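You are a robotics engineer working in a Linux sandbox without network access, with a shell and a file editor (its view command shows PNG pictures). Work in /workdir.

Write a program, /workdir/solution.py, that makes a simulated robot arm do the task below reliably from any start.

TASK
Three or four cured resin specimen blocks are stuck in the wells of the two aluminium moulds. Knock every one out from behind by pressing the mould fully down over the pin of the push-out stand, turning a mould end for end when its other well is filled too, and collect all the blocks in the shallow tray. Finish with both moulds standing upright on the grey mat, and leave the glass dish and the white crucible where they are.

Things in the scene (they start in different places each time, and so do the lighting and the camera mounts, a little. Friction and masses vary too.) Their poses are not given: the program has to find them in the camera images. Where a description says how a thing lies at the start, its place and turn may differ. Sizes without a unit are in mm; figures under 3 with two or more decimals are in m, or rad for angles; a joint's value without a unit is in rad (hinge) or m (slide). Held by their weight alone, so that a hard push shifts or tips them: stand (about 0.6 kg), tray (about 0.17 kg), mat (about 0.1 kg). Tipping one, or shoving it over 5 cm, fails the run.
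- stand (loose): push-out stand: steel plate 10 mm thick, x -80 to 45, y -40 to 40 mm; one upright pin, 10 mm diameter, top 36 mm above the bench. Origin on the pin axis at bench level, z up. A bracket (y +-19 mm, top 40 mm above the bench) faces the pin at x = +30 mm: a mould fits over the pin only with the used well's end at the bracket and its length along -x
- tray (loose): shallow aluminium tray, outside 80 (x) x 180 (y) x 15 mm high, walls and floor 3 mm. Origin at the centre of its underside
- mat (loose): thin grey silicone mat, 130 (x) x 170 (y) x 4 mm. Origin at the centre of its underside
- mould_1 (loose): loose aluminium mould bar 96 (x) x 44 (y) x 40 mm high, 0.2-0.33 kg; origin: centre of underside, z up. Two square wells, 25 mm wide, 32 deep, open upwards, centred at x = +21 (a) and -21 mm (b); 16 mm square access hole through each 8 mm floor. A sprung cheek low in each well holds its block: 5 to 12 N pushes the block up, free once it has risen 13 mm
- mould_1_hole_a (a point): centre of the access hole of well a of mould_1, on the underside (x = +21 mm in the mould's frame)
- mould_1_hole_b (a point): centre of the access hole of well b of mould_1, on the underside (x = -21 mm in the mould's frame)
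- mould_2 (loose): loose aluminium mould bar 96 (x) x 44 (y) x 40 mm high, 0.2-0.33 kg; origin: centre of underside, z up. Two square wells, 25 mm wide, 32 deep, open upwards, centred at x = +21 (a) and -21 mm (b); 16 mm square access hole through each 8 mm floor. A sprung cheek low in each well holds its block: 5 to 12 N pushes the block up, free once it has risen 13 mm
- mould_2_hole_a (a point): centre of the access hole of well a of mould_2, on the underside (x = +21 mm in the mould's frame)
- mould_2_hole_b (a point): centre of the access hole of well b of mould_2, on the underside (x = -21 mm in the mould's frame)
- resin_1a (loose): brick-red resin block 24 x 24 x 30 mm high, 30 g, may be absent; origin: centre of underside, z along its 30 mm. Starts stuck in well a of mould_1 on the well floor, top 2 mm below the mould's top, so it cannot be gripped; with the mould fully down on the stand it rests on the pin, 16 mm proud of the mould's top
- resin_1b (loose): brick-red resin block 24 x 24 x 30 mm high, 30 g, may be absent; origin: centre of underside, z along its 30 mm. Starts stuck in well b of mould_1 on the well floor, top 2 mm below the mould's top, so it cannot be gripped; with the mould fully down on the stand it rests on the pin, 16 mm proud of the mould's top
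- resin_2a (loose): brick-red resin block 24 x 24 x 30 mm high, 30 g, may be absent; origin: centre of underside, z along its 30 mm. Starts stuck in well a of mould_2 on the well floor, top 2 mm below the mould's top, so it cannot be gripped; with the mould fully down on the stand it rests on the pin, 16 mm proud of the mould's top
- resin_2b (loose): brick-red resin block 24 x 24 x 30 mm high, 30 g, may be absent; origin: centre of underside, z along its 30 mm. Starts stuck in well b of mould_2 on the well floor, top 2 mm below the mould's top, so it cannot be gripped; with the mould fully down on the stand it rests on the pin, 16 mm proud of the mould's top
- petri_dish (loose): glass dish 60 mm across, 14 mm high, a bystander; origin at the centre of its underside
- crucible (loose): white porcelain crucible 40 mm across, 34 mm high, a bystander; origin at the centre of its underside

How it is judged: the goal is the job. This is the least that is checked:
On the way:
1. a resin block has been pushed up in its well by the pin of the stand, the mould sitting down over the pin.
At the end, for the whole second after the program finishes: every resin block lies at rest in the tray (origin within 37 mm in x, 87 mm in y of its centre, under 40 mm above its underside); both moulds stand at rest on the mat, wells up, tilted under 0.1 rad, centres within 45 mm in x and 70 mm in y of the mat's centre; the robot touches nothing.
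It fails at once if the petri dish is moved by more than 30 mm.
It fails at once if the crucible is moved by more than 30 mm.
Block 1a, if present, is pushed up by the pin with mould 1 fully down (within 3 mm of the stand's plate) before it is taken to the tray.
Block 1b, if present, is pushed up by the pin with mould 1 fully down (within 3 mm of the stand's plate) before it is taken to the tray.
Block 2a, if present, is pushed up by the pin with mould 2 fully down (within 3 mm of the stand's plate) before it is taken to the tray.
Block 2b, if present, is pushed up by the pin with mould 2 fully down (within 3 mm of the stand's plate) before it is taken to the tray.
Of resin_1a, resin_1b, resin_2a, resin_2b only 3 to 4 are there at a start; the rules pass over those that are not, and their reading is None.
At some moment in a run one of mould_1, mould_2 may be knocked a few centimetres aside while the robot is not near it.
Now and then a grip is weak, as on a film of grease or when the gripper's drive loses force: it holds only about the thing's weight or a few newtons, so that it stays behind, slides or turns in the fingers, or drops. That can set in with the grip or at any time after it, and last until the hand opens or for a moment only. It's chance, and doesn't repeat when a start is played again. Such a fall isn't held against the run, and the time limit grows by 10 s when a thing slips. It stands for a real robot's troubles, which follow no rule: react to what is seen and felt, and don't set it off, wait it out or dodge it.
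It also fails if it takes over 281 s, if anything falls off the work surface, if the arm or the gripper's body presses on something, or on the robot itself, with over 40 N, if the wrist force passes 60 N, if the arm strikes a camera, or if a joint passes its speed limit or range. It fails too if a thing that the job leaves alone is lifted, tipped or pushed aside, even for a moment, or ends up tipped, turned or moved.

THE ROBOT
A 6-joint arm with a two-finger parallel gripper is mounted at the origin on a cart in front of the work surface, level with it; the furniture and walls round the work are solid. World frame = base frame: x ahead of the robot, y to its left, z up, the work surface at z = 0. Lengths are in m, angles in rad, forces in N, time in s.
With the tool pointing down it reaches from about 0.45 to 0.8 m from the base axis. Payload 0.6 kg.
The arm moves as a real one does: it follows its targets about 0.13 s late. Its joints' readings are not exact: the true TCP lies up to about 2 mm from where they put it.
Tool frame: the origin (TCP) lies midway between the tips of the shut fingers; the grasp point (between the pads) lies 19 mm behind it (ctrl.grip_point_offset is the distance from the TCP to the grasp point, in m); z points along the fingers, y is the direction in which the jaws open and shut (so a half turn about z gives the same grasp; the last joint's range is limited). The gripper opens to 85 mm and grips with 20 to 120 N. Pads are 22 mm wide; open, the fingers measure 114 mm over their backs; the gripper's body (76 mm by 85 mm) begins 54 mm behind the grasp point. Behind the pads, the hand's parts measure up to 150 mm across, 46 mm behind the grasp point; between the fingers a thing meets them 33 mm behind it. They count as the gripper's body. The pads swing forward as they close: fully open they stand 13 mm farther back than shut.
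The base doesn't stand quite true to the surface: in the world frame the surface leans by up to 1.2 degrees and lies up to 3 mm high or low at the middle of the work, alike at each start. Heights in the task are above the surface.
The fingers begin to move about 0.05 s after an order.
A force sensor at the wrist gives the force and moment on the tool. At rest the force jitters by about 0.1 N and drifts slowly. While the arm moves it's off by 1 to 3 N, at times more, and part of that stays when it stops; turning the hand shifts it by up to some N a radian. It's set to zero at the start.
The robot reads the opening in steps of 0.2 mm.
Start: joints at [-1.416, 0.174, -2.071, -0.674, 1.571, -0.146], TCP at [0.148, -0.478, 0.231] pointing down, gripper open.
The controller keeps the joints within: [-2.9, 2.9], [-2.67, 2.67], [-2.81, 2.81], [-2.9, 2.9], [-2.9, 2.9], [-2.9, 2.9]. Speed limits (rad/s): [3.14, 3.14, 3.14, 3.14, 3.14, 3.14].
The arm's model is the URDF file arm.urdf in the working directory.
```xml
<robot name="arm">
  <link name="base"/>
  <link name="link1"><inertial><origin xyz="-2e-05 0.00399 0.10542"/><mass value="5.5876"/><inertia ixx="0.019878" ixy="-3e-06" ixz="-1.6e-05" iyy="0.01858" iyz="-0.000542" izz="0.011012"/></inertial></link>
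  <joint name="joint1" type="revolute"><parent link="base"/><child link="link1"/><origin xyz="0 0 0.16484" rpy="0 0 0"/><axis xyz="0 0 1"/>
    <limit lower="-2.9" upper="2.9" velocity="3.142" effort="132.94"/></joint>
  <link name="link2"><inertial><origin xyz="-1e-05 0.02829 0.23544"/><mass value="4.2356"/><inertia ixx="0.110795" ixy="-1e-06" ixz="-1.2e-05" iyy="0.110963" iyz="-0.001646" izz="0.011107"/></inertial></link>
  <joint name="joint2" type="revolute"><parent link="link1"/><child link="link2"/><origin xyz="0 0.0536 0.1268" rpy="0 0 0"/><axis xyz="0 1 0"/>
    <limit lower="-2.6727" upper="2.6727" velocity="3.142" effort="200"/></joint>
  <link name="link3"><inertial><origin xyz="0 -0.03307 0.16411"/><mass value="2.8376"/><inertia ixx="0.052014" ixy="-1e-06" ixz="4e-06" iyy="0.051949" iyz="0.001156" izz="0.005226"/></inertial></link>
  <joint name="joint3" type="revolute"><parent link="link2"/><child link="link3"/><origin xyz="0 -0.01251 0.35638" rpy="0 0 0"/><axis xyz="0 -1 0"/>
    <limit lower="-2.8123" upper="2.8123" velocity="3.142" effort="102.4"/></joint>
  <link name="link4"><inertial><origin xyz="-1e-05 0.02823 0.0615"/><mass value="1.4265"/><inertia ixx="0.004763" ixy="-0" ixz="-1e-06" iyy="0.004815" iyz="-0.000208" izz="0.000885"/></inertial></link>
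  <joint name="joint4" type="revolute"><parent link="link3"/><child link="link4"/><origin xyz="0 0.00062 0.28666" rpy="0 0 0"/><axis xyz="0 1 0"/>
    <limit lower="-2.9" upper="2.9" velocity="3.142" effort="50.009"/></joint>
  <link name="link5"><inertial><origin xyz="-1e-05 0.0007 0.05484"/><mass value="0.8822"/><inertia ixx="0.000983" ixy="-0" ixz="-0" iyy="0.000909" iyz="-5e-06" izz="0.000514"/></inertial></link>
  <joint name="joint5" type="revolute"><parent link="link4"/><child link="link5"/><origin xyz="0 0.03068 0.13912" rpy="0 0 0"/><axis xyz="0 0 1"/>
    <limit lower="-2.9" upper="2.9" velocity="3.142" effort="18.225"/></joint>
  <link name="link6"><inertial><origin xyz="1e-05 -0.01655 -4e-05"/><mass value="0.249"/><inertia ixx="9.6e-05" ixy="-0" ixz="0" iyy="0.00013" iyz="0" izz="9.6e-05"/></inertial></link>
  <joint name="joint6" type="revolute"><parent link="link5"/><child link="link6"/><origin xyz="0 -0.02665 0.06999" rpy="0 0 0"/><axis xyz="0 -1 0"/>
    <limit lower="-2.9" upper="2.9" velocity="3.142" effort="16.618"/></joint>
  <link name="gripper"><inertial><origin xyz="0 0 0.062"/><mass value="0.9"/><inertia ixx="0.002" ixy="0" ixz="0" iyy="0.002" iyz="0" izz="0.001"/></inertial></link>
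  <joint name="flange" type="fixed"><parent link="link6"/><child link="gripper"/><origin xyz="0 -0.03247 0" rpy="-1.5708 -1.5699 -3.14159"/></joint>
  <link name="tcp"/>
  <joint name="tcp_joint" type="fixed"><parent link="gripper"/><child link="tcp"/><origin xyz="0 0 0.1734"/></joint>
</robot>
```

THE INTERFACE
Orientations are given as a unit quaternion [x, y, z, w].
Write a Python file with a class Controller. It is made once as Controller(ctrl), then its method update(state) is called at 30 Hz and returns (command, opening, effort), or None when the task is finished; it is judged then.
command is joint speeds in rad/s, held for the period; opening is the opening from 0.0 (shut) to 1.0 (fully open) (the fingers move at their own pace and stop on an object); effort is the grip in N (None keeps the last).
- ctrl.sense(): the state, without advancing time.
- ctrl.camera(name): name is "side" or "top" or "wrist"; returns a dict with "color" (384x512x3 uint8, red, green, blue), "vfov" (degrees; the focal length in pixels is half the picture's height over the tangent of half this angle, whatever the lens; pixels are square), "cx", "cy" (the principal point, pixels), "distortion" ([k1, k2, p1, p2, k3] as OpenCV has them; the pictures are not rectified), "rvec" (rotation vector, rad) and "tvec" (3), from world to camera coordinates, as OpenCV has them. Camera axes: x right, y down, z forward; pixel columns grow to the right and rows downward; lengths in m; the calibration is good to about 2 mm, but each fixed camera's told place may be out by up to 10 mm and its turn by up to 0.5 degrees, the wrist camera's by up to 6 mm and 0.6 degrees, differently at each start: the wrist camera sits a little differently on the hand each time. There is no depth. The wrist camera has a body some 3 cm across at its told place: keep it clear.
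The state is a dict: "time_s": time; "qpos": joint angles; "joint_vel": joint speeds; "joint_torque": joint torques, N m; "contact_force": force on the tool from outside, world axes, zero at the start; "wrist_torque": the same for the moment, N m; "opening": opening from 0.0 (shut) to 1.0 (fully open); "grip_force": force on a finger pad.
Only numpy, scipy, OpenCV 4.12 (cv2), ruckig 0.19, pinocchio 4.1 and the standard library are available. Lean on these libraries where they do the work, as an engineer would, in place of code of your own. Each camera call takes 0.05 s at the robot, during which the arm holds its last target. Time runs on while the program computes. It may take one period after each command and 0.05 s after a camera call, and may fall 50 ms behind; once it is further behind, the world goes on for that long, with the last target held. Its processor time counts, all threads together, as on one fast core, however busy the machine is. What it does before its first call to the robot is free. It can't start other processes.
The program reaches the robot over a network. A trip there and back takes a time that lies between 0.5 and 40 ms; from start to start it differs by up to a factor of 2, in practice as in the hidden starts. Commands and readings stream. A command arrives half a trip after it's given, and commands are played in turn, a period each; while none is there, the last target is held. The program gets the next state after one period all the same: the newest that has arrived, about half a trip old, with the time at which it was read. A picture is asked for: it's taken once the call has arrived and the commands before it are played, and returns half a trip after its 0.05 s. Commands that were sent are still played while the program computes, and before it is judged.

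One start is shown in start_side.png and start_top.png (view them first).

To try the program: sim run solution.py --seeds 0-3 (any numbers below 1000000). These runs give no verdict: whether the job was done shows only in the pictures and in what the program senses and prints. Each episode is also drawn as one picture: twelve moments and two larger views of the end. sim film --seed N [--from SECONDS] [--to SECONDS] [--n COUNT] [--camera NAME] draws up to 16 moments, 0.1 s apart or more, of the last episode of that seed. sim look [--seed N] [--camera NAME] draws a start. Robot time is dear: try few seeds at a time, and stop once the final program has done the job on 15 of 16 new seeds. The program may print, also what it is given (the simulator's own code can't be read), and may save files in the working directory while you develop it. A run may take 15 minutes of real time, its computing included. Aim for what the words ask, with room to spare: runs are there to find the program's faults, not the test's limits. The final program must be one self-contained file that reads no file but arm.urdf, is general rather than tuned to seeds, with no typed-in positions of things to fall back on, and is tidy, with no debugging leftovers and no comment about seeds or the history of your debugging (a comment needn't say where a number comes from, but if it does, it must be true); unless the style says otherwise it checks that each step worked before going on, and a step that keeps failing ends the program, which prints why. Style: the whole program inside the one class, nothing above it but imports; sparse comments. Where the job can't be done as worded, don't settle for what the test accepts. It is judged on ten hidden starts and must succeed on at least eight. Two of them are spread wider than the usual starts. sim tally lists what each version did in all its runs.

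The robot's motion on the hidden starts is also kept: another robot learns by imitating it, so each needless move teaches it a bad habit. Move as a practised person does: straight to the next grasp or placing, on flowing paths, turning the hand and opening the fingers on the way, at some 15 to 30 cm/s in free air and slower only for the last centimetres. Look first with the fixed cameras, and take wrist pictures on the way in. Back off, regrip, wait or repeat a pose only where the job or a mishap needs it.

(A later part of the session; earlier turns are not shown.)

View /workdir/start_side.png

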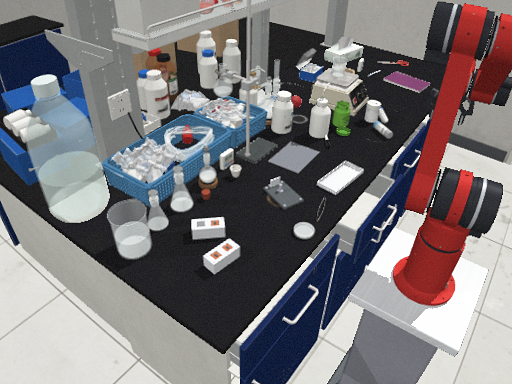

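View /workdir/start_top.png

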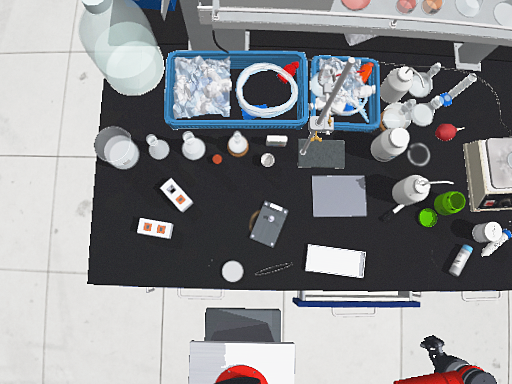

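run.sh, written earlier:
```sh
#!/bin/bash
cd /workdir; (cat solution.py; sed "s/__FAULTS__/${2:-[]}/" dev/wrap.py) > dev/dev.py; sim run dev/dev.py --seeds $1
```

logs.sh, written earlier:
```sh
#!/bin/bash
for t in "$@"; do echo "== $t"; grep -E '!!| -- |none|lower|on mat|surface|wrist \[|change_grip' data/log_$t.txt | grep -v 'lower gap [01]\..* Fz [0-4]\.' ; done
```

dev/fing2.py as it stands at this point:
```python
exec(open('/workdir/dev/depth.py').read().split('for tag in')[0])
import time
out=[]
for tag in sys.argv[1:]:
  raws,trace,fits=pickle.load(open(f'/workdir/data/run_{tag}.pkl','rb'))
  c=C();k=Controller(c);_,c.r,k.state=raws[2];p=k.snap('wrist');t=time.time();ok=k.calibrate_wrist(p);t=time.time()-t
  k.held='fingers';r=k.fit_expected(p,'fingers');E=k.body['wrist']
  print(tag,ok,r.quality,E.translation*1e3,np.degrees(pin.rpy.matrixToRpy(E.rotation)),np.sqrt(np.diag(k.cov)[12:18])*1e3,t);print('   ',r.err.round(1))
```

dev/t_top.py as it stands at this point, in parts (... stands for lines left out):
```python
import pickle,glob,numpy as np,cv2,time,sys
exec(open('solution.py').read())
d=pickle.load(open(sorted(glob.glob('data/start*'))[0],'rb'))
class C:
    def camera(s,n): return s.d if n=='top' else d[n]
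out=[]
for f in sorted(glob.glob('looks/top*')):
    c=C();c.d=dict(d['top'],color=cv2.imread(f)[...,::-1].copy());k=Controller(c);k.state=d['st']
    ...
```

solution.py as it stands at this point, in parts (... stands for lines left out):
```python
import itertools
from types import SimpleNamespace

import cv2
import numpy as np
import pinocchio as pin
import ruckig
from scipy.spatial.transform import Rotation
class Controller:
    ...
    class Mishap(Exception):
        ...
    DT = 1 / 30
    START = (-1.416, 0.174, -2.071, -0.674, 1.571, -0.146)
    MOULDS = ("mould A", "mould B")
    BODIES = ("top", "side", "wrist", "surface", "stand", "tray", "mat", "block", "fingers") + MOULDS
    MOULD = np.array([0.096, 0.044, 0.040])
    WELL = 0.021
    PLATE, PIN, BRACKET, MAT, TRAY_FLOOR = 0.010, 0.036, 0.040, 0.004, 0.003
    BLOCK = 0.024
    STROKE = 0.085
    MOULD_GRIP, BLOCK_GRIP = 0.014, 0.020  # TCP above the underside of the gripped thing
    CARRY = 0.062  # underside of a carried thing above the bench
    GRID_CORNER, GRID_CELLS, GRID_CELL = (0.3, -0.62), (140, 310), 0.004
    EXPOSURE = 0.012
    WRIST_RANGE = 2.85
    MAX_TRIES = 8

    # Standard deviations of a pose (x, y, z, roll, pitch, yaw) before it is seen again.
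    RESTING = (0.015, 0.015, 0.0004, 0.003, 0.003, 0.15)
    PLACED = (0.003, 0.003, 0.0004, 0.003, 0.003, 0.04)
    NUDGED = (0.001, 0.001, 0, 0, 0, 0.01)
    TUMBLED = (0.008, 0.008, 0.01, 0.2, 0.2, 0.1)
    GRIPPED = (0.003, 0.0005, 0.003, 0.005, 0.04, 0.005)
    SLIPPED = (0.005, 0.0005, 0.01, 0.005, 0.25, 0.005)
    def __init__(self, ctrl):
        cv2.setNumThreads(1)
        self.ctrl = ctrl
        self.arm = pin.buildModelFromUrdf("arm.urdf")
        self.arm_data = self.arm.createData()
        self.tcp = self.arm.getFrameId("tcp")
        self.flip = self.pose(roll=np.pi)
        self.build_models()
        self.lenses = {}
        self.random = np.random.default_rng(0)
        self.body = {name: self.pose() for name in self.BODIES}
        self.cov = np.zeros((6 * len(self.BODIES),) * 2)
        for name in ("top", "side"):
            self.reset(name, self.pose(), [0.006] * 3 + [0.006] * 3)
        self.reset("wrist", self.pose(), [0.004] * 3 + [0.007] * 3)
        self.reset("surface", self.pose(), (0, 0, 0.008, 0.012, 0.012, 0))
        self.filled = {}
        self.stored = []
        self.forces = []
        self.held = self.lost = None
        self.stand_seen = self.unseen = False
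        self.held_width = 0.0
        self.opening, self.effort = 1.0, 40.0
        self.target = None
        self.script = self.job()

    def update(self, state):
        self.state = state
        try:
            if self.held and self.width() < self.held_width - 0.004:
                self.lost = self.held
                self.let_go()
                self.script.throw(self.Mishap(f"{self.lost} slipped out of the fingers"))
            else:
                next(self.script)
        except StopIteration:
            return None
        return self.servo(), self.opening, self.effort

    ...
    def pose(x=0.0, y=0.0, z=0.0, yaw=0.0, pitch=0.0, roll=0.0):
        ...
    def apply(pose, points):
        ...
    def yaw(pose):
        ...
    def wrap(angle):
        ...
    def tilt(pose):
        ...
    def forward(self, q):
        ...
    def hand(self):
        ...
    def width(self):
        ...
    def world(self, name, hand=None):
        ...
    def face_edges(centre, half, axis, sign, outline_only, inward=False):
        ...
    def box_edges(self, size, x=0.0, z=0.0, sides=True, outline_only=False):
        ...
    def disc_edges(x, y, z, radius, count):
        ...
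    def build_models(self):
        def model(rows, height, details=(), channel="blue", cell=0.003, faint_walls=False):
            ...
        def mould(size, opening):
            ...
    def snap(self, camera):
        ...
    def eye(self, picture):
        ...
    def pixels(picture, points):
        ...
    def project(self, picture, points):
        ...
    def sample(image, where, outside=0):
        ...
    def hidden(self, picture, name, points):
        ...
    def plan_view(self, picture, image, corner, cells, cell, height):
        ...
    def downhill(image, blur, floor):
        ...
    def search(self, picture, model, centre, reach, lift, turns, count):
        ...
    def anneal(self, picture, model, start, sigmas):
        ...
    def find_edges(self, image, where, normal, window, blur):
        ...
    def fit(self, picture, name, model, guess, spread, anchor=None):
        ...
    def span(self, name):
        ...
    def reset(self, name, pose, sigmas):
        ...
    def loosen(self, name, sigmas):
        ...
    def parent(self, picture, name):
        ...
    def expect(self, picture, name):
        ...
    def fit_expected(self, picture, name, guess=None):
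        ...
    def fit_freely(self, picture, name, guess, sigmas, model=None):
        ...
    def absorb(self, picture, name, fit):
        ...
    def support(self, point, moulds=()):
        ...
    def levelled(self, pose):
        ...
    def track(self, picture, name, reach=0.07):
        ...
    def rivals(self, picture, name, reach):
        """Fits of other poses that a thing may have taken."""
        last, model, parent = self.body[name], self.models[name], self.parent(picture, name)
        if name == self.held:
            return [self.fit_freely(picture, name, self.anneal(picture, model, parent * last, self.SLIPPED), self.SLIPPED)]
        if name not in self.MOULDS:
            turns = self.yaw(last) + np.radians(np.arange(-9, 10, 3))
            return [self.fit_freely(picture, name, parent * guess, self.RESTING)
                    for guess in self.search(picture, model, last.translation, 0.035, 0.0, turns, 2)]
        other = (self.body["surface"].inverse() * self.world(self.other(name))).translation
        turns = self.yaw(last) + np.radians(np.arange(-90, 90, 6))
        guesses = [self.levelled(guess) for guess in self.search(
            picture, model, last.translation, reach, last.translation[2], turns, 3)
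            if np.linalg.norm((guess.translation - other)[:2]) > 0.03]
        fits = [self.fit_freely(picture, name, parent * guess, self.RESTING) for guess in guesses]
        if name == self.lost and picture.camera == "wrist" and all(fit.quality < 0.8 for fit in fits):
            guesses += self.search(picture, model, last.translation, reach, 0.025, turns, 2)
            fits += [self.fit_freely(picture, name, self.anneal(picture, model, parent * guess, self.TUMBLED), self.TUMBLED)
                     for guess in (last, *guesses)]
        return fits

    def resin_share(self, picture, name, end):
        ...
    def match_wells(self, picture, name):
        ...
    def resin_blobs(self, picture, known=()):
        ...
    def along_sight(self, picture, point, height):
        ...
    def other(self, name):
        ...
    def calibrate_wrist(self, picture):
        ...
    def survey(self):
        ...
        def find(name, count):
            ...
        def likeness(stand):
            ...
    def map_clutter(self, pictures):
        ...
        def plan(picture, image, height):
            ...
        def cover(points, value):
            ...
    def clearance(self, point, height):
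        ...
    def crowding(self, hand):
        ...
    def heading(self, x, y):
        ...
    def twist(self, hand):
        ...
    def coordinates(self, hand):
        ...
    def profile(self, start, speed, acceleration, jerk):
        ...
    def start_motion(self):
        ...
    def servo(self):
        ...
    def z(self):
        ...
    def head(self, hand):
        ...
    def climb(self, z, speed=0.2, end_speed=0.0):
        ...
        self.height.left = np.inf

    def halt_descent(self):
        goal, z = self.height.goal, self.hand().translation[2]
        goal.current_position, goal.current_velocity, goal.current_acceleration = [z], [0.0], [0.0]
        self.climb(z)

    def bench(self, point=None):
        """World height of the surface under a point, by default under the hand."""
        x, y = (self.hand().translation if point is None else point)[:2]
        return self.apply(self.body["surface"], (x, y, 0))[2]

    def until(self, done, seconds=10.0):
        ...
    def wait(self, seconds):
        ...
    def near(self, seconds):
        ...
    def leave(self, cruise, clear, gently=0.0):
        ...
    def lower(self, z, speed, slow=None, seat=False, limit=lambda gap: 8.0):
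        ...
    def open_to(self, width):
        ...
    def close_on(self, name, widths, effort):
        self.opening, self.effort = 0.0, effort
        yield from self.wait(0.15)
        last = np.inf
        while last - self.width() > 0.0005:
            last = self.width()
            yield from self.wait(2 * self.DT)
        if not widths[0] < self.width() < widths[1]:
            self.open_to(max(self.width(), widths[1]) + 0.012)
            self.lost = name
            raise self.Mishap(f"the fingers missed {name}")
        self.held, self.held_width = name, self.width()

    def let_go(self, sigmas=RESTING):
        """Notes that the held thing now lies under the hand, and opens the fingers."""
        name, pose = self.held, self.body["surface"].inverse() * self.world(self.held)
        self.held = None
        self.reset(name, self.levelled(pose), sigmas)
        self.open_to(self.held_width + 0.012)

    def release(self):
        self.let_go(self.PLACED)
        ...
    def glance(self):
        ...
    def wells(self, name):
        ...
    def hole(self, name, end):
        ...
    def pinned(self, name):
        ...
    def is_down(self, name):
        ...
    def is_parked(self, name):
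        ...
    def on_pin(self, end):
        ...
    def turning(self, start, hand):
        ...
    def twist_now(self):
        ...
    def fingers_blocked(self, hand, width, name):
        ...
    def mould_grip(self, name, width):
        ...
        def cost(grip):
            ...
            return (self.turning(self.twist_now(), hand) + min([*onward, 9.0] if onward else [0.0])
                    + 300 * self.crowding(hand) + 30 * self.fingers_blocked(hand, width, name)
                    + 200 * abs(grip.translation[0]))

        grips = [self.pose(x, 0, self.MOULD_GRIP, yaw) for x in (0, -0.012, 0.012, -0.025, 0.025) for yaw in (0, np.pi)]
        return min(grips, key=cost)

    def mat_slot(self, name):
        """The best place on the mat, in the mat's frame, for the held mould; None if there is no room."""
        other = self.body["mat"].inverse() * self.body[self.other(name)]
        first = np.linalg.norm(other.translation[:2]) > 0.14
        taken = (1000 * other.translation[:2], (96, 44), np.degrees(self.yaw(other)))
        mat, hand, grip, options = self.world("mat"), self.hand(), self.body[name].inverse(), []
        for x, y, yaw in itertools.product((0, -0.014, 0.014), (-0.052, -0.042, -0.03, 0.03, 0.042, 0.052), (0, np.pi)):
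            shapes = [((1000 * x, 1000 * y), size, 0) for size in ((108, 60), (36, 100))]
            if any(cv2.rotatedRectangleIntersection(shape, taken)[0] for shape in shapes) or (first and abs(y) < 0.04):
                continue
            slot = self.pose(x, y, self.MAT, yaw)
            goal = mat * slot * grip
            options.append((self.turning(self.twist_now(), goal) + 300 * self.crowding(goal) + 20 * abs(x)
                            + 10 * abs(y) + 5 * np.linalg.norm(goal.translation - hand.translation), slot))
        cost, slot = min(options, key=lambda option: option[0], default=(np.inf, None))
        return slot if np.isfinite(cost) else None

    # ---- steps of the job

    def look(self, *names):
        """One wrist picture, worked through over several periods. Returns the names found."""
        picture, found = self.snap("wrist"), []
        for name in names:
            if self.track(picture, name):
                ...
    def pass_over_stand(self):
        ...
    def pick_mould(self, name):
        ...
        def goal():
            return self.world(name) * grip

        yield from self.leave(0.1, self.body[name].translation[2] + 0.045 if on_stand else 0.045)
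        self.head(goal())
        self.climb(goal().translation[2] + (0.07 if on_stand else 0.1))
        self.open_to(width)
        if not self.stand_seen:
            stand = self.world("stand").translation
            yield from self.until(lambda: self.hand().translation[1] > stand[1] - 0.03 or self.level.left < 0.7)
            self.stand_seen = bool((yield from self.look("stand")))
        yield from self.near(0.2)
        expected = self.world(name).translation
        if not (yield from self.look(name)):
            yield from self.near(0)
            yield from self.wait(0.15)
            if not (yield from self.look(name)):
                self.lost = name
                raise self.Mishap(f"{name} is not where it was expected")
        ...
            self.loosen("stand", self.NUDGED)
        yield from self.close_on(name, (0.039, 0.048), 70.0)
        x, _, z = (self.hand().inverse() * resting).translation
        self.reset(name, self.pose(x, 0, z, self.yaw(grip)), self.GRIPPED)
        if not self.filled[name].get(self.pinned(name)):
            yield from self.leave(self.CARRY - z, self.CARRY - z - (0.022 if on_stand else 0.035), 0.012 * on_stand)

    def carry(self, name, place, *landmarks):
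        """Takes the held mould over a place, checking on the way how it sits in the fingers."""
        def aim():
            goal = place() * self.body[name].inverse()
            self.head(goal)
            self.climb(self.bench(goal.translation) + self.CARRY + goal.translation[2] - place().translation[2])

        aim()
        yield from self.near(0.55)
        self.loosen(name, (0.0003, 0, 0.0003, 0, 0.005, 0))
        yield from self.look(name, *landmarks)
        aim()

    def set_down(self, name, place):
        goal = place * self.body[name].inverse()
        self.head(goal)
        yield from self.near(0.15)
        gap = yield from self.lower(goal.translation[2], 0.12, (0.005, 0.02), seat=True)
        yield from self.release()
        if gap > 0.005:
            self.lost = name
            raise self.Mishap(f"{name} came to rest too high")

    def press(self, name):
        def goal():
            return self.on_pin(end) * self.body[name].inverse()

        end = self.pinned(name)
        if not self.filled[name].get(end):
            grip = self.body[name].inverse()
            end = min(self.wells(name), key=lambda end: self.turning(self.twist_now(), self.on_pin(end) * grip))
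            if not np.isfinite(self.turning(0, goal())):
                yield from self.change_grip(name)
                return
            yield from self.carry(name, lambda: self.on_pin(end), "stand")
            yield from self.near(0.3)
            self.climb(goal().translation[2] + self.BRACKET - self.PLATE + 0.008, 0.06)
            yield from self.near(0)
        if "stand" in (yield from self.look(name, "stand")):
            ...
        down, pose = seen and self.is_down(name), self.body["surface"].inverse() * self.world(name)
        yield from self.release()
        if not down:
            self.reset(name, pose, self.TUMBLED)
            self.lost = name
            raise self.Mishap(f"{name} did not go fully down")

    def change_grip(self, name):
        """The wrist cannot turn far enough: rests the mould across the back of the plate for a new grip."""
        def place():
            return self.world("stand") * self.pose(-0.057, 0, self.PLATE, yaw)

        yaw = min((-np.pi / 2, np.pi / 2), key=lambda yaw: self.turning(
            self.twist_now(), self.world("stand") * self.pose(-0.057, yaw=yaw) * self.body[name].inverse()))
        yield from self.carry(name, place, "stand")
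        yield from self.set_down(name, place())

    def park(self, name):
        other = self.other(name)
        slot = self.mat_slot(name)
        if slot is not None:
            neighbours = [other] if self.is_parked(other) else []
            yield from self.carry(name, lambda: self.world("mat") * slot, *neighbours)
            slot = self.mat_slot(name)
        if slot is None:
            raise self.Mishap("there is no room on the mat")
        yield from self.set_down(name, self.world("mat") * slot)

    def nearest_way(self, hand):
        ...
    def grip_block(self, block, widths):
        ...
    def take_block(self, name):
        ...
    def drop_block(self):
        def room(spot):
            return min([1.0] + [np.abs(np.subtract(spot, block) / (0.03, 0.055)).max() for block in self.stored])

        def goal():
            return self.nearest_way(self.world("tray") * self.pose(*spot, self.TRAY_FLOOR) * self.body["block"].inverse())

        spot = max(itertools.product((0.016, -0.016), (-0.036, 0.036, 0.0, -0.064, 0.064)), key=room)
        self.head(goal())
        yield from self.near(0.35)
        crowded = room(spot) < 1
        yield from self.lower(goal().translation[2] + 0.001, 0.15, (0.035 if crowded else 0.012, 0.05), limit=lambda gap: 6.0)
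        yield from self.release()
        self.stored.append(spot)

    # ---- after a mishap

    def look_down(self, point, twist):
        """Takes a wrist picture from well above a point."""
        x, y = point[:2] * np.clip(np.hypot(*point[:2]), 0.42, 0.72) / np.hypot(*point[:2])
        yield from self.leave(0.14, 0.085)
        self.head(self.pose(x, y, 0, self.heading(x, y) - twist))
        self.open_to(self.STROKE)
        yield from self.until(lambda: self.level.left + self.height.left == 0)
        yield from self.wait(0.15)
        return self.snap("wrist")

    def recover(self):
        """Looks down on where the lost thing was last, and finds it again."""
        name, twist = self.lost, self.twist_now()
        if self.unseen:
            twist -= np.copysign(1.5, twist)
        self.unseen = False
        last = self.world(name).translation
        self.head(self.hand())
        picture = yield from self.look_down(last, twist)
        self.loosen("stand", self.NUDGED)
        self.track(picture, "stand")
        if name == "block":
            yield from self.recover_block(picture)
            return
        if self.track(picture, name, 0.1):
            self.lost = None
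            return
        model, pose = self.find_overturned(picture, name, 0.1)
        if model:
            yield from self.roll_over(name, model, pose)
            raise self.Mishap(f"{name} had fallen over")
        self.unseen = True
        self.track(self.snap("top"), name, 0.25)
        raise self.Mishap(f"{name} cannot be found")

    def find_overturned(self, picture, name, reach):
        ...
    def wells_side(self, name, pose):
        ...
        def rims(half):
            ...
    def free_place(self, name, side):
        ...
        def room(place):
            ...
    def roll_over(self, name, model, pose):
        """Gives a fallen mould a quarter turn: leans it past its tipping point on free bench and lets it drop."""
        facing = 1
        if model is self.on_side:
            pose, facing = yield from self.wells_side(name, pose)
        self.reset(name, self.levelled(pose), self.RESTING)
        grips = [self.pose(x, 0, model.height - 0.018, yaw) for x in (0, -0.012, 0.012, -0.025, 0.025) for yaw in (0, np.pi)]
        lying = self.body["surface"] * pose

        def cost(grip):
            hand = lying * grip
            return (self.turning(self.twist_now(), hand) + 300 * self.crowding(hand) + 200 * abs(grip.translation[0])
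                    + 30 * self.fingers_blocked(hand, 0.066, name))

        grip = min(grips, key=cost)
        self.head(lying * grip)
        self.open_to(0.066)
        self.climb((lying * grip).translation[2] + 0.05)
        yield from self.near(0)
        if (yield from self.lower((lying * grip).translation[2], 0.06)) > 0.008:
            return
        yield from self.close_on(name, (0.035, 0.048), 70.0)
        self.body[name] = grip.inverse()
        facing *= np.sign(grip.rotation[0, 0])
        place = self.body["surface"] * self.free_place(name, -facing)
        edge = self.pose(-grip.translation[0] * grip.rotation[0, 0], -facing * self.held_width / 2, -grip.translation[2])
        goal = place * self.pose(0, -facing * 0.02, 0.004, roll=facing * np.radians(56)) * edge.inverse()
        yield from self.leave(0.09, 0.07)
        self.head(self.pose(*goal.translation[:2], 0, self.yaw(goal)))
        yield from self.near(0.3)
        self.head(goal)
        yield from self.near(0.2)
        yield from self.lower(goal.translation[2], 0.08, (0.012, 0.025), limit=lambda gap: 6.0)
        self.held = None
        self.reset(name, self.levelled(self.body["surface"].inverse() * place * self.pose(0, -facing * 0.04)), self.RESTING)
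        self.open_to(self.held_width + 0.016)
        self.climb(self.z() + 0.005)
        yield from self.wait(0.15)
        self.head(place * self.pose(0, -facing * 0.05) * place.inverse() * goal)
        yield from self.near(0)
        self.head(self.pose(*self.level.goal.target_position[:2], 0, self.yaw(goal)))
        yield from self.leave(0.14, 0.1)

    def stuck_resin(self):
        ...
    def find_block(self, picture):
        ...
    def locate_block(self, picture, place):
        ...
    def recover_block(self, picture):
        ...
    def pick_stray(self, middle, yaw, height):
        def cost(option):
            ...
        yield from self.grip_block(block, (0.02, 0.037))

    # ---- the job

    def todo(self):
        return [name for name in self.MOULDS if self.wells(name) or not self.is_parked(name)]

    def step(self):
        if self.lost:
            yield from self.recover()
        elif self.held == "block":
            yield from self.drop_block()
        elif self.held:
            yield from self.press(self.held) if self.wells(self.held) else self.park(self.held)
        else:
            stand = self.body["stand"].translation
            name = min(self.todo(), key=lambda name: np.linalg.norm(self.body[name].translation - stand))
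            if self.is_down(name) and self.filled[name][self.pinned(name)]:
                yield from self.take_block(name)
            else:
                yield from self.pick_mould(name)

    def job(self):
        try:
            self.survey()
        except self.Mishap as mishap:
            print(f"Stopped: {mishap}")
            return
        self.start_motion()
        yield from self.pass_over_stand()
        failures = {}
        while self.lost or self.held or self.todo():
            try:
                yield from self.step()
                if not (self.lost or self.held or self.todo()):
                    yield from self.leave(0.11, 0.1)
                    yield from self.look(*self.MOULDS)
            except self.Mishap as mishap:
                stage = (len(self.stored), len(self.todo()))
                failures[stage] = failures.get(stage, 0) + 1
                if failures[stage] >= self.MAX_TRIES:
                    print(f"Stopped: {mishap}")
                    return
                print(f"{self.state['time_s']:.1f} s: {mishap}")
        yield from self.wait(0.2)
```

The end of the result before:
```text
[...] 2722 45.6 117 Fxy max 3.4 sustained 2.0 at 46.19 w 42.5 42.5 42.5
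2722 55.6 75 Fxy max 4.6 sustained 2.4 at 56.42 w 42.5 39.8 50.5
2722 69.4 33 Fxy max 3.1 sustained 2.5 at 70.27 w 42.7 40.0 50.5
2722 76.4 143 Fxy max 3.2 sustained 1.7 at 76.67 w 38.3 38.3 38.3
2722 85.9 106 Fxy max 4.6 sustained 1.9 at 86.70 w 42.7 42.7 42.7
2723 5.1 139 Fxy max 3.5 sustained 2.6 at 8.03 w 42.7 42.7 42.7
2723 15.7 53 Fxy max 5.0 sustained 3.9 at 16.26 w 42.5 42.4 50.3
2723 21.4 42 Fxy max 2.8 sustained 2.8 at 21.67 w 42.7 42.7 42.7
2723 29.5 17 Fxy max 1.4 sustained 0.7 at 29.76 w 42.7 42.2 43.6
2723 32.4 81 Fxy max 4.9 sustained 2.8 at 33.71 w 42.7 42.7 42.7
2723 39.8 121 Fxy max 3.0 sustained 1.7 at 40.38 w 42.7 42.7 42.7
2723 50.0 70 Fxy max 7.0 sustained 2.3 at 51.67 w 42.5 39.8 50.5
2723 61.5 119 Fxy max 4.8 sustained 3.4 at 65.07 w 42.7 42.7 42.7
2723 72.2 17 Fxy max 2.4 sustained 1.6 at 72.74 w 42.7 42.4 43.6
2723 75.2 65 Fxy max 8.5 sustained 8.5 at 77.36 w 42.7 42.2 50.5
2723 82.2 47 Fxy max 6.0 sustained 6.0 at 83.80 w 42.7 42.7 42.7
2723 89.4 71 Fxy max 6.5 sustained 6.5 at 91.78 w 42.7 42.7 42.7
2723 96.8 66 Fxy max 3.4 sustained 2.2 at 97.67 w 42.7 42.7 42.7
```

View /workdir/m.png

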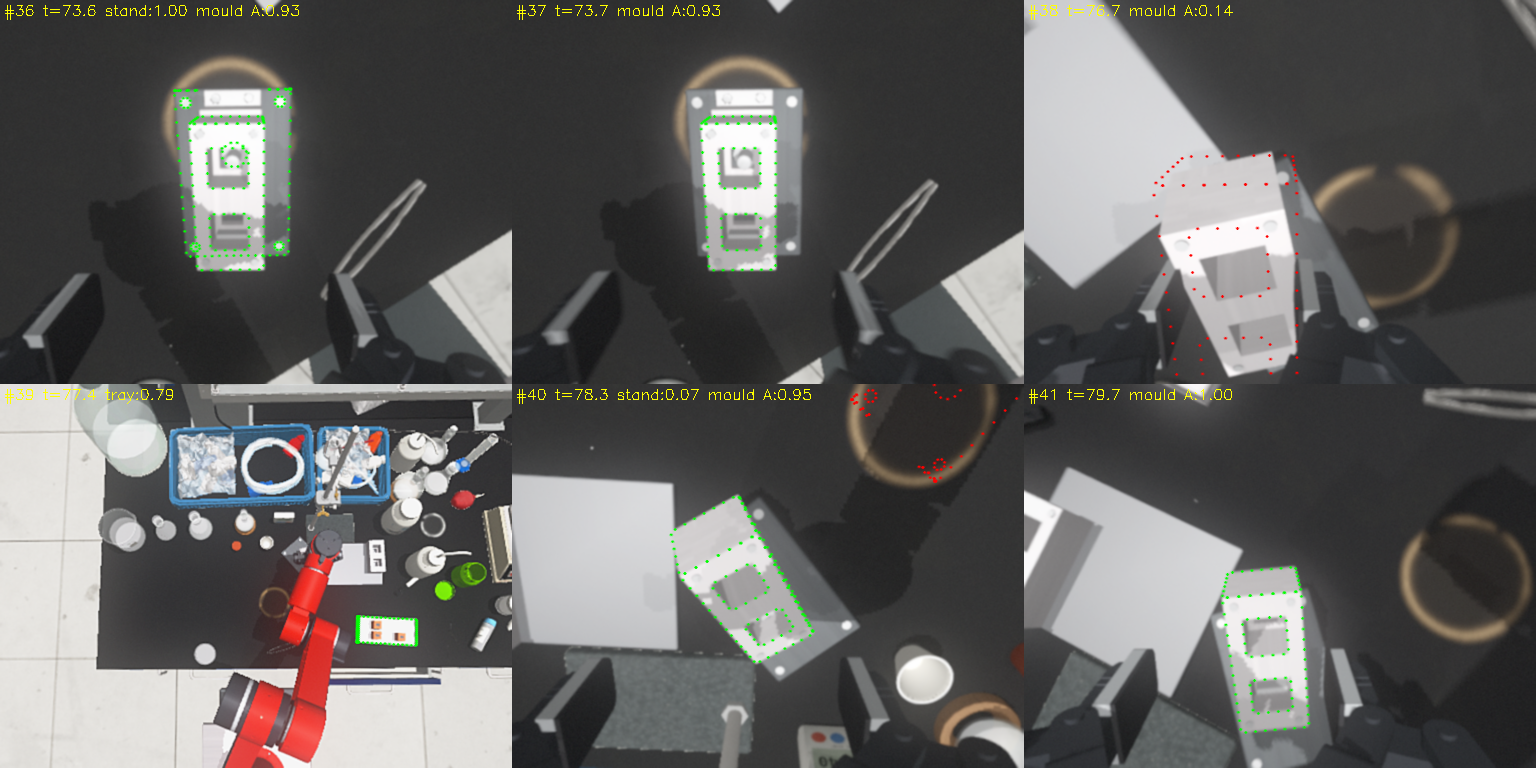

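```bash
cd /workdir && cat > dev/fz.py <<'E'
import pickle,numpy as np,sys,cv2
exec(open('dev/a1.py').read().split('l,P=')[0])
tiles=[]
for tag in sys.argv[1:]:
    r,t,f=pickle.load(open(f'data/run_{tag}.pkl','rb'))
    seg=[]
    for i,s in enumerate(t+[dict(held=None)]):
        if s['held'] and s['held'].startswith('mould'):
            if not seg: base=np.median([x['contact_force'] for x in t[i-12:i-4]],axis=0);tb=np.median([x['wrist_torque'] for x in t[i-12:i-4]],axis=0)
            seg.append(s)
        elif seg:
            im=np.full((160,320,3),255,'u1');F=np.array([x['contact_force'] for x in seg])-base
            for v in (-5,0,5): cv2.line(im,(0,90-v*8),(320,90-v*8),(210,210,210))
            def pl(v,c): cv2.polylines(im,[np.int32(np.c_[np.arange(len(v))*2,90-np.array(v)*8])],False,c,1,cv2.LINE_AA)
            pl(F[:,2],(0,0,255));pl(np.linalg.norm(F[:,:2],axis=1),(255,0,0));pl([x['grip_force']/10 for x in seg],(0,160,0));pl([fk(x['qpos'])[2,3]*100-8 for x in seg],(0,0,0))
            cv2.putText(im,f"{tag} {seg[0]['time_s']:.1f}",(2,12),0,.4,(0,0,0));cv2.rectangle(im,(0,0),(319,159),(0,0,0));tiles.append(im);seg=[]
while len(tiles)%6:tiles.append(tiles[0]*0)
cv2.imwrite('m.png',np.vstack([np.hstack(tiles[i:i+6]) for i in range(0,len(tiles),6)]))
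E
python dev/fz.py 2363 2364 2367 2571 2722 2723
```

View /workdir/m.png

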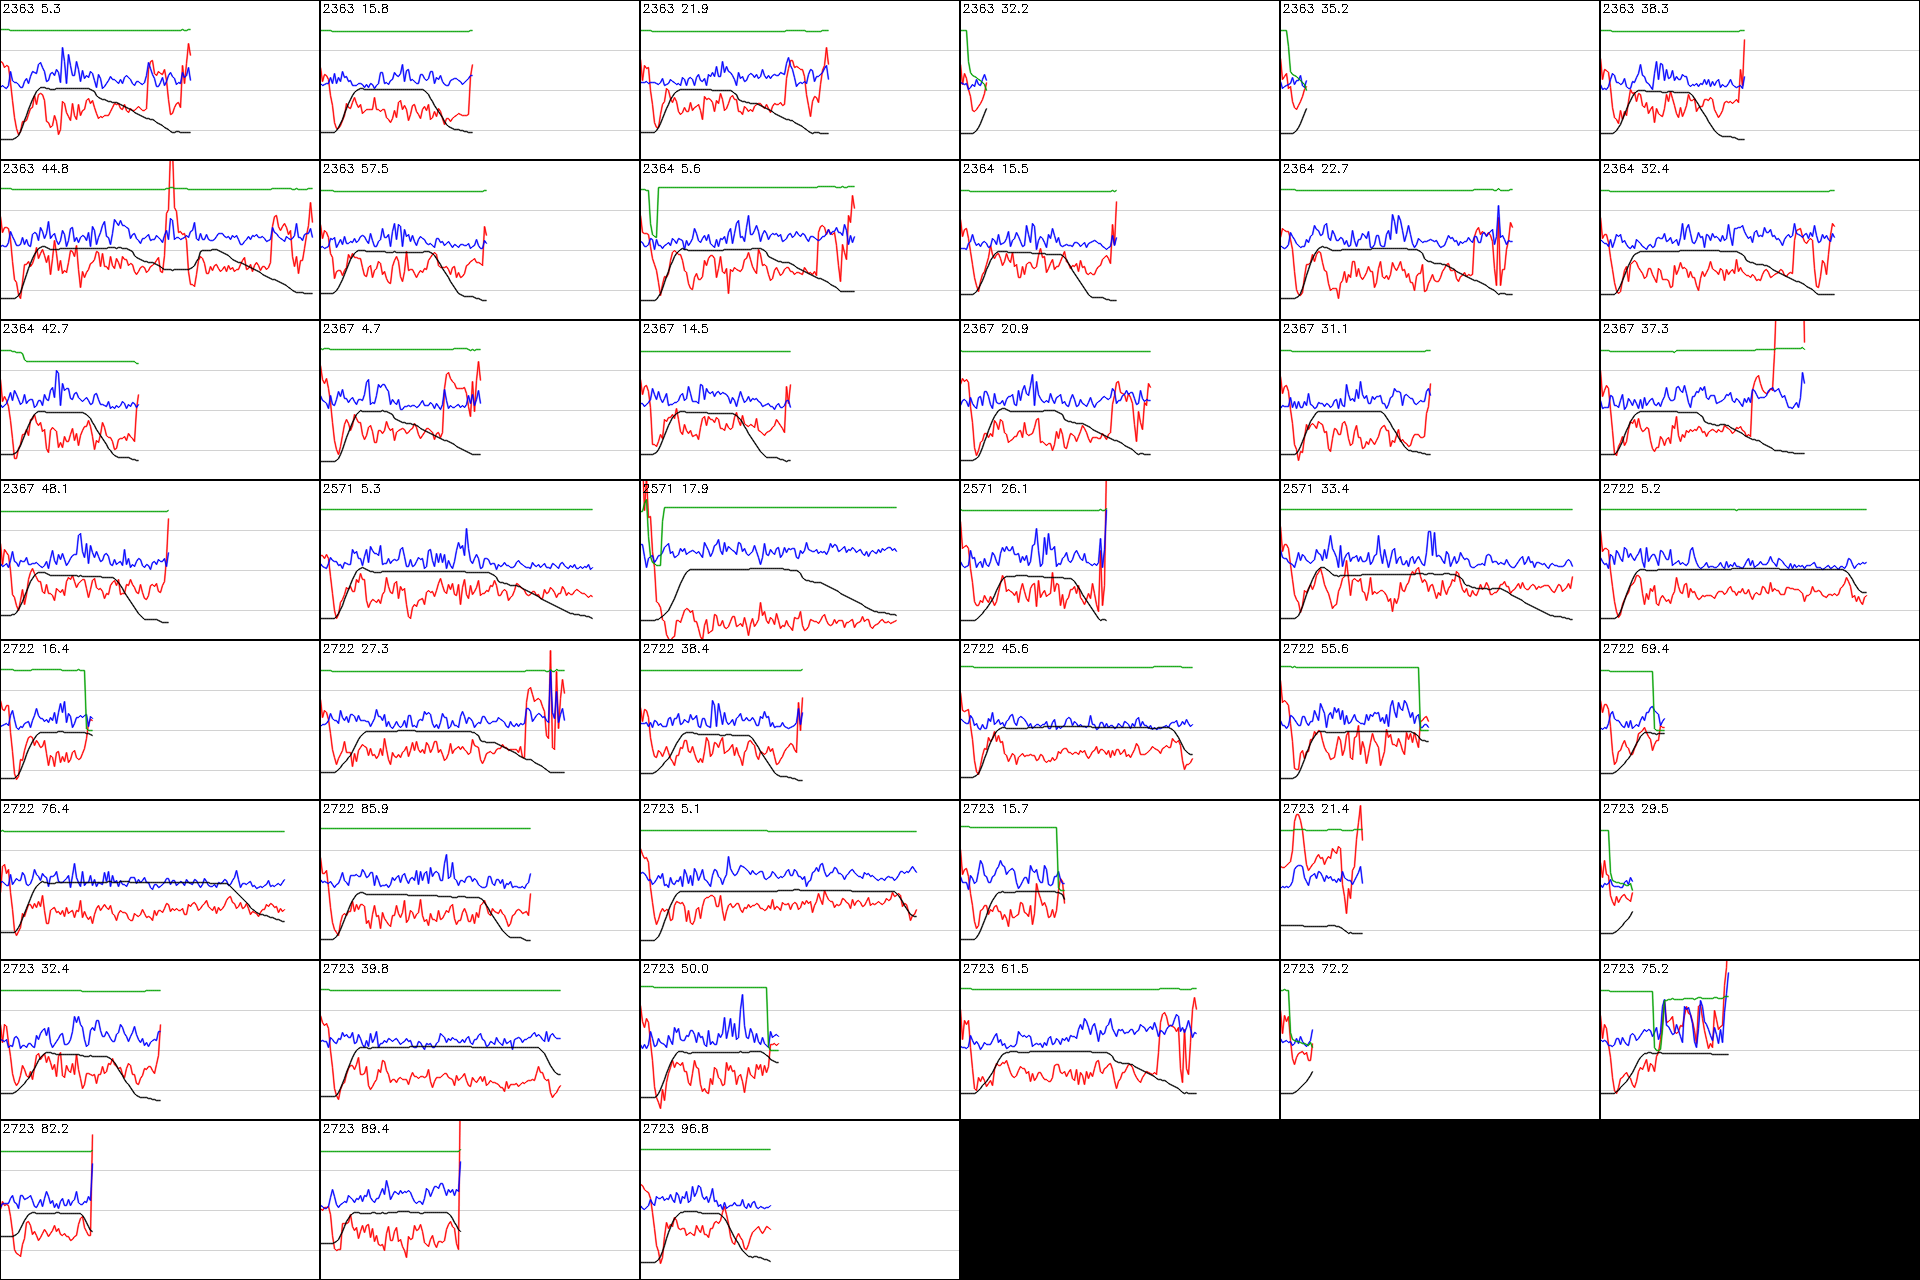

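```bash
cd /workdir && cp solution.py dev/sol_v10.py && cat > /tmp/e.py <<'E'
exec(open('/workdir/dev/ed.py').read())
rep('''    MAX_TRIES = 8
''','''    MAX_TRIES = 8
    MAX_TIME = 275.0
''')
rep('''        self.held_width = 0.0
''','''        self.held_width = self.empty_force = 0.0
''')
rep('''                self.lost = self.held
                self.let_go()
                self.script.throw(self.Mishap(f"{self.lost} slipped out of the fingers"))
''','''                self.brake()
                self.script.throw(self.lose(self.let_go(), "slipped out of the fingers"))
''')
rep('''    def bench(self, point=None):''','''    def brake(self):
        goal = self.level.goal
        goal.current_position = goal.target_position = self.coordinates(self.hand())
        goal.current_velocity = goal.current_acceleration = [0.0] * 5
        self.halt_descent()

    def bench(self, point=None):''')
rep('''        self.opening, self.effort = 0.0, effort
''','''        self.opening, self.effort, self.empty_force = 0.0, effort, np.median(self.forces)
''')
rep('''            self.lost = name
            raise self.Mishap(f"the fingers missed {name}")
''','''            raise self.lose(name, "was missed by the fingers")
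''')
rep('''        self.open_to(self.held_width + 0.012)

    def release''','''        self.open_to(self.held_width + 0.012)
        return name

    def release''')
rep('''"""Notes that the held thing now lies under the hand, and opens the fingers."""''','''"""Opens the fingers; the held thing, whose name is returned, is taken to lie under the hand."""''')
rep('''                self.lost = name
                raise self.Mishap(f"{name} is not where it was expected")
''','''                raise self.lose(name, "is not where it was expected")
''')
rep('''            self.lost = name
            raise self.Mishap(f"the fingers met something on the way down to {name}")
''','''            raise self.lose(name, "could not be reached: the fingers met something")
''')
rep('''            self.lost = name
            raise self.Mishap(f"{name} came to rest too high")
''','''            raise self.lose(name, "came to rest too high")
''')
rep('''            self.lost = name
            raise self.Mishap(f"{name} did not go fully down")
''','''            raise self.lose(name, "did not go fully down")
''')
rep('''    def look_down(self''','''    def lose(self, name, why):
        """Marks a thing as to be found again, and returns the Mishap to raise."""
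        self.lost = name
        return self.Mishap(f"{name} {why}")

    def look_down(self''')
rep('''    def carry(self, name''','''    def glide(self, name, seconds):
        """Like near, with a mould in the fingers: stops if something else starts to bear its weight."""
        def borne():
            return min(self.forces[-3:]) > self.empty_force + 2.0

        yield from self.until(lambda: self.level.left <= seconds or borne())
        if not borne():
            return
        self.brake()
        yield from self.wait(0.25)
        seen = yield from self.look(name)
        corners = self.apply(self.world(name), list(itertools.product((-0.048, 0.048), (-0.022, 0.022), [0])))
        if seen and corners[:, 2].min() > self.bench() + self.BRACKET + 0.004:
            self.empty_force += 1.0
            raise self.Mishap(f"{name} seemed to touch something")
        raise self.lose(self.let_go(), "slid in the fingers and caught on something")

    def carry(self, name''')
rep('''        yield from self.near(0.55)
''','''        yield from self.glide(name, 0.55)
''')
rep('''        yield from self.near(0.15)
        gap = yield from self.lower(goal.translation[2], 0.12, (0.005''','''        yield from self.glide(name, 0.15)
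        gap = yield from self.lower(goal.translation[2], 0.12, (0.005''')
rep('''            yield from self.near(0.3)
            self.climb(goal().translation[2] + self.BRACKET - self.PLATE + 0.008, 0.06)
            yield from self.near(0)
''','''            yield from self.glide(name, 0.3)
            self.climb(goal().translation[2] + self.BRACKET - self.PLATE + 0.008, 0.06)
            yield from self.glide(name, 0)
''')
# room on the mat
between('    def mat_slot(self, name):','    # ---- steps of the job','''    def free_slots(self, name):
        """The places on the mat, in the mat's frame, with room for a mould and the fingers beside it."""
        other = self.body["mat"].inverse() * self.body[self.other(name)]
        taken = (1000 * other.translation[:2], (96, 44), np.degrees(self.yaw(other)))
        offsets = (0.042, 0.052) if np.linalg.norm(other.translation[:2]) > 0.14 else (0.03, 0.042, 0.052, 0.059)
        return [self.pose(x, y, self.MAT, yaw)
                for x, y in itertools.product((0, -0.014, 0.014), np.outer((-1, 1), offsets).flat)
                if not any(cv2.rotatedRectangleIntersection(((1000 * x, 1000 * y), size, 0), taken)[0]
                           for size in ((108, 60), (36, 100)))
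                for yaw in (0, np.pi)]

    def mat_slot(self, name):
        """The best of the free slots for the held mould; None if there is no room."""
        def cost(slot):
            goal = self.world("mat") * slot * self.body[name].inverse()
            return (self.turning(self.twist_now(), goal) + 300 * self.crowding(goal)
                    + np.abs(slot.translation) @ (20, 10, 0) + 5 * np.linalg.norm(goal.translation - hand))

        hand = self.hand().translation
        return min(self.free_slots(name), key=cost, default=None)

''')
rep('''                yield from self.change_grip(name)
''','''                # The last joint cannot turn that far, so the mould needs a new grip.
                yield from self.rest_on_plate(name)
''')
rep('''    def change_grip(self, name):
        """The wrist cannot turn far enough: rests the mould across the back of the plate for a new grip."""
''','''    def rest_on_plate(self, name):
        """Puts the held mould down across the back of the stand's plate."""
''')
rep('''        if slot is None:
            raise self.Mishap("there is no room on the mat")
''','''        if slot is None:
            yield from self.rest_on_plate(name)
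            raise self.Mishap(f"{other} leaves no room on the mat")
''')
rep('''        yield from self.lower(goal().translation[2] + 0.001, 0.15, (0.035 if crowded else 0.012, 0.05), limit=lambda gap: 6.0)
        yield from self.release()
''','''        gap = yield from self.lower(goal().translation[2] + 0.001, 0.15, (0.035 if crowded else 0.012, 0.05),
                                    limit=lambda gap: 6.0)
        yield from self.release()
        if gap > 0.008:
            raise self.lose("block", "came to rest too high")
''')
rep('''            yield from self.press(self.held) if self.wells(self.held) else self.park(self.held)
''','''            stand_free = self.support(self.body[self.other(self.held)].translation) != self.PLATE
            yield from self.press(self.held) if self.wells(self.held) and stand_free else self.park(self.held)
''')
rep('''            if self.is_down(name) and''','''            if not self.wells(name) and not self.free_slots(name):
                name = self.other(name)
            if self.is_down(name) and''')
rep('''            turns = self.yaw(last) + np.radians(np.arange(-9, 10, 3))''','''            turns = self.yaw(last) + np.radians(np.arange(-30, 31, 3))''')
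rep('''last.translation, 0.035, 0.0, turns, 2)]''','''last.translation, 0.05, 0.0, turns, 2)]''')
rep('''        self.head(self.hand())
        picture = yield from self.look_down(last, twist)
        self.loosen("stand", self.NUDGED)
        self.track(picture, "stand")
''','''        picture = yield from self.look_down(last, twist)
        self.loosen("stand", self.NUDGED)
        for landmark in ("stand", "mat", "tray"):
            if np.linalg.norm(self.world(landmark).translation - last) < 0.15:
                self.track(picture, landmark)
''')
rep('''        yield from self.leave(0.14, 0.085)
        self.head(self.pose(x, y, 0, self.heading''','''        self.head(self.hand())
        yield from self.leave(0.14, 0.085)
        self.head(self.pose(x, y, 0, self.heading''')
between('    def job(self):',None,'''    def job(self):
        try:
            self.survey()
        except self.Mishap as mishap:
            print(f"Stopped: {mishap}")
            return
        self.start_motion()
        yield from self.pass_over_stand()
        failures = collections.Counter()
        while self.unfinished():
            if self.state["time_s"] > self.MAX_TIME:
                print("Stopped: out of time")
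                return
            try:
                yield from self.step()
                if not self.unfinished():
                    yield from self.leave(0.11, 0.1)
                    yield from self.look("mat", *self.MOULDS)
            except self.Mishap as mishap:
                stage = (len(self.stored), len(self.todo()))
                failures[stage] += 1
                if failures[stage] >= self.MAX_TRIES:
                    print(f"Stopped: {mishap}")
                    return
                print(f"{self.state['time_s']:.1f} s: {mishap}")
        yield from self.wait(0.2)
        print(f"Done after {self.state['time_s']:.1f} s: {len(self.stored)} blocks in the tray, both moulds on the mat")
''')
rep('''    def step(self):''','''    def unfinished(self):
        return bool(self.lost or self.held or self.todo())

    def step(self):''')
rep('import itertools','import collections\nimport itertools')
save()
E
python /tmp/e.py && sed -i 's/change_grip/rest_on_plate/g' dev/wrap.py dev/logs.sh && python -c "exec(open('solution.py').read())" && dev/run.sh 15-16 "[('park','t>0.3',0.12),('park','t>0.15',0.12),('press','t>0.5',0.12),('park','t>0.35',0.12)]" | tee out.txt; dev/logs.sh $(grep -o 'tag [0-9]*' out.txt | cut -c5-)
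```

```text
seed 15: ran (94.22 s, 1.53 s of it while the program computed)
  peaks (forces smoothed over 0.04 s; joint_speed as a share of its limit): {'wrist_N': 12.93, 'joint_speed': 0.68}
  printed:
    16.4 s: mould B slipped out of the fingers
    27.8 s: mould B had fallen over
    32.0 s: mould B slipped out of the fingers
    42.5 s: mould B had fallen over
    55.1 s: mould A slipped out of the fingers
    81.1 s: mould A slid in the fingers and caught on something
    Done after 92.8 s: 3 blocks in the tray, both moulds on the mat
    tag 2996 collected 3 slow [(0.0, 210), (17.2, 489), (32.8, 475), (81.8, 236)]
     16.12 !!INJECT park t>0.3
     16.42       !!reset mould B [ 519. -102.    0.] [  0.   0. -25.]
     16.42 !!MISHAP mould B slipped out of the fingers
     19.06       !!reset mould B [ 491. -152.    0.] [  0.  -0. 160.]
     26.48       !!reset mould B [564. 160.   0.] [ 0. -0.  5.]
     27.75 !!MISHAP mould B had fallen over
     31.72 !!INJECT park t>0.15
     32.02       !!reset mould B [572. 134.   0.] [ 0. -0.  7.]
     32.02 !!MISHAP mould B slipped out of the fingers
     34.73       !!reset mould B [574.  95.   0.] [ 0. -0.  6.]
     41.28       !!reset mould B [564. 160.   0.] [ 0. -0.  5.]
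     42.55 !!MISHAP mould B had fallen over
     54.80 !!INJECT press t>0.5
     55.10       !!reset mould A [430. 307.   0.] [ 0.  0. -8.]
     55.10 !!MISHAP mould A slipped out of the fingers
     61.66       !!reset mould B [ 643. -270.    4.] [ 0. -0.  5.]
     80.42 !!INJECT park t>0.35
     81.07       !!reset mould A [519. -71.  10.] [  0.  -0. 108.]
     81.07 !!MISHAP mould A slid in the fingers and caught on something
     81.83       !!reset mould A [516. -64.  39.] [ -3.   6. 119.]
seed 16: ran (97.92 s, 1.26 s of it while the program computed)
  peaks (forces smoothed over 0.04 s; joint_speed as a share of its limit): {'wrist_N': 26.72, 'joint_speed': 0.64}
  printed:
    8.4 s: mould A did not go fully down
    20.7 s: mould A slipped out of the fingers
    34.8 s: mould A slipped out of the fingers
    46.5 s: mould A had fallen over
    50.8 s: mould A slipped out of the fingers
    62.1 s: mould B slipped out of the fingers
    76.3 s: mould B slipped out of the fingers
    88.0 s: mould B had fallen over
    Done after 96.5 s: 3 blocks in the tray, both moulds on the mat
    tag 2997 collected 3 slow [(0.0, 219), (35.6, 499), (77.1, 464)]
      8.42       !!reset mould A [510.  68.  18.] [-0. -4. 20.]
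      8.42 !!MISHAP mould A did not go fully down
     20.71       !!reset mould A [508.  68.  10.] [ 0. -0. 20.]
     20.71 !!MISHAP mould A slipped out of the fingers
     34.54 !!INJECT park t>0.3
     34.84       !!reset mould A [530.  -9.   0.] [   0.    0. -166.]
     34.84 !!MISHAP mould A slipped out of the fingers
     37.85       !!reset mould A [526. -23.   0.] [ 0. -0. 34.]
     45.24       !!reset mould A [518. 274.   0.] [ 0. -0. 17.]
     46.51 !!MISHAP mould A had fallen over
     50.48 !!INJECT park t>0.15
     50.77       !!reset mould A [526. 248.   0.] [ 0. -0. 18.]
     50.77 !!MISHAP mould A slipped out of the fingers
     61.76 !!INJECT press t>0.5
     62.06       !!reset mould B [423. 204.   0.] [  0.   0. -37.]
     62.06 !!MISHAP mould B slipped out of the fingers
     76.05 !!INJECT park t>0.35
     76.35       !!reset mould B [528. -18.   0.] [   0.    0. -166.]
     76.35 !!MISHAP mould B slipped out of the fingers
     79.36       !!reset mould B [542. -37.   0.] [ 0. -0. 39.]
     86.78       !!reset mould B [468. 283.   0.] [ 0. -0. 19.]
     88.04 !!MISHAP mould B had fallen over
seed 15 drawn, picture: /workdir/pics/film_20_15.png
seed 16 drawn, picture: /workdir/pics/film_20_16.png
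2 run
== 2996
  0.00       #1 side tray -- q=0.56 n=68  
  6.58       #6 wrist stand -- q=0.52 n=39  
  8.63    lower gap 1.4 Fz 8.6 Fxy 2.9 xyerr [ 0.3 -0.4]
 16.12 !!INJECT park t>0.3
 16.42       !!reset mould B [ 519. -102.    0.] [  0.   0. -25.]
 16.42 !!MISHAP mould B slipped out of the fingers
 17.18       #13 wrist stand -- q=0.55 n=43  
 17.18       #13 wrist mat none q=0.00 n=18
 17.18       #13 wrist mould B -- q=0.05 n=91  
 19.06       !!reset mould B [ 491. -152.    0.] [  0.  -0. 160.]
 26.48    lower gap 0.9 Fz -1.7 Fxy 1.6 xyerr [ 0.1 -0.2]
 26.48       !!reset mould B [564. 160.   0.] [ 0. -0.  5.]
 27.75 !!MISHAP mould B had fallen over
 31.72 !!INJECT park t>0.15
 32.02       !!reset mould B [572. 134.   0.] [ 0. -0.  7.]
 32.02 !!MISHAP mould B slipped out of the fingers
 32.78       #17 wrist mould B -- q=0.10 n=93  
 34.73       !!reset mould B [574.  95.   0.] [ 0. -0.  6.]
 41.28    lower gap 1.4 Fz -1.8 Fxy 1.5 xyerr [ 0.1 -0.2]
 41.28       !!reset mould B [564. 160.   0.] [ 0. -0.  5.]
 42.55 !!MISHAP mould B had fallen over
 54.80 !!INJECT press t>0.5
 55.10       !!reset mould A [430. 307.   0.] [ 0.  0. -8.]
 55.10 !!MISHAP mould A slipped out of the fingers
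 61.66       #29 top mould B -- q=0.93 n=74  
 61.66       !!reset mould B [ 643. -270.    4.] [ 0. -0.  5.]
 72.85    lower gap 0.8 Fz 8.9 Fxy 2.9 xyerr [ 0.8 -0.4]
 80.42 !!INJECT park t>0.35
 80.98       #38 wrist mould A -- q=0.29 n=52  
 81.07       !!reset mould A [519. -71.  10.] [  0.  -0. 108.]
 81.07 !!MISHAP mould A slid in the fingers and caught on something
 81.83       #39 wrist stand -- q=0.50 n=36  
 81.83       #39 wrist mould A -- q=0.15 n=88  
 81.83       !!reset mould A [516. -64.  39.] [ -3.   6. 119.]
 87.30    lower gap 0.8 Fz 7.4 Fxy 2.1 xyerr [ 1.7 -1. ]
 91.79    lower gap 0.5 Fz 7.2 Fxy 3.5 xyerr [ 1.8 -1.2]
 92.83 wrist [4.  0.6 7.4] [0.67 0.14 0.57]
 92.83 surface [ 0.  -0.1  3.6] [ 0.57  0.3  -0.  ]
 92.83 mould A on mat [ 3. 28.  4.]
 92.83 mould B on mat [  2. -45.   4.]
== 2997
  6.33       #6 wrist stand none q=0.00 n=0
  8.18    lower gap 6.1 Fz 26.7 Fxy 9.6 xyerr [ 2.8 -0.3]
  8.42       !!reset mould A [510.  68.  18.] [-0. -4. 20.]
  8.42 !!MISHAP mould A did not go fully down
 13.20    lower gap 0.6 Fz 11.3 Fxy 2.1 xyerr [ 1.9 -0.5]
 20.71       !!reset mould A [508.  68.  10.] [ 0. -0. 20.]
 20.71 !!MISHAP mould A slipped out of the fingers
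 27.27    lower gap 0.5 Fz 7.8 Fxy 7.6 xyerr [ 0.6 -0.2]
 34.54 !!INJECT park t>0.3
 34.84       !!reset mould A [530.  -9.   0.] [   0.    0. -166.]
 34.84 !!MISHAP mould A slipped out of the fingers
 35.61       #25 wrist mould A -- q=0.13 n=93  
 37.85       !!reset mould A [526. -23.   0.] [ 0. -0. 34.]
 45.24    lower gap 1.0 Fz -0.7 Fxy 1.5 xyerr [ 0.1 -0.1]
 45.24       !!reset mould A [518. 274.   0.] [ 0. -0. 17.]
 46.51 !!MISHAP mould A had fallen over
 50.48 !!INJECT park t>0.15
 50.77       !!reset mould A [526. 248.   0.] [ 0. -0. 18.]
 50.77 !!MISHAP mould A slipped out of the fingers
 56.83    lower gap 0.7 Fz 7.5 Fxy 3.1 xyerr [ 1.6 -1. ]
 61.76 !!INJECT press t>0.5
 62.06       !!reset mould B [423. 204.   0.] [  0.   0. -37.]
 62.06 !!MISHAP mould B slipped out of the fingers
 68.27    lower gap 0.4 Fz 7.1 Fxy 5.9 xyerr [ 0.5 -0.2]
 76.05 !!INJECT park t>0.35
 76.35       !!reset mould B [528. -18.   0.] [   0.    0. -166.]
 76.35 !!MISHAP mould B slipped out of the fingers
 77.12       #41 wrist mould B -- q=0.13 n=93  
 79.36       !!reset mould B [542. -37.   0.] [ 0. -0. 39.]
 86.78       !!reset mould B [468. 283.   0.] [ 0. -0. 19.]
 88.04 !!MISHAP mould B had fallen over
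 95.46    lower gap 0.1 Fz 6.3 Fxy 3.3 xyerr [ 0.7 -0.8]
 96.52 wrist [ 0.5 -4.1  5.5] [ 0.2  -0.28  0.37]
 96.52 surface [ 0.  -0.1  5.5] [0.55 0.46 0.  ]
 96.52 mould A on mat [ 5. 40.  4.]
 96.52 mould B on mat [  3. -43.   4.]
```

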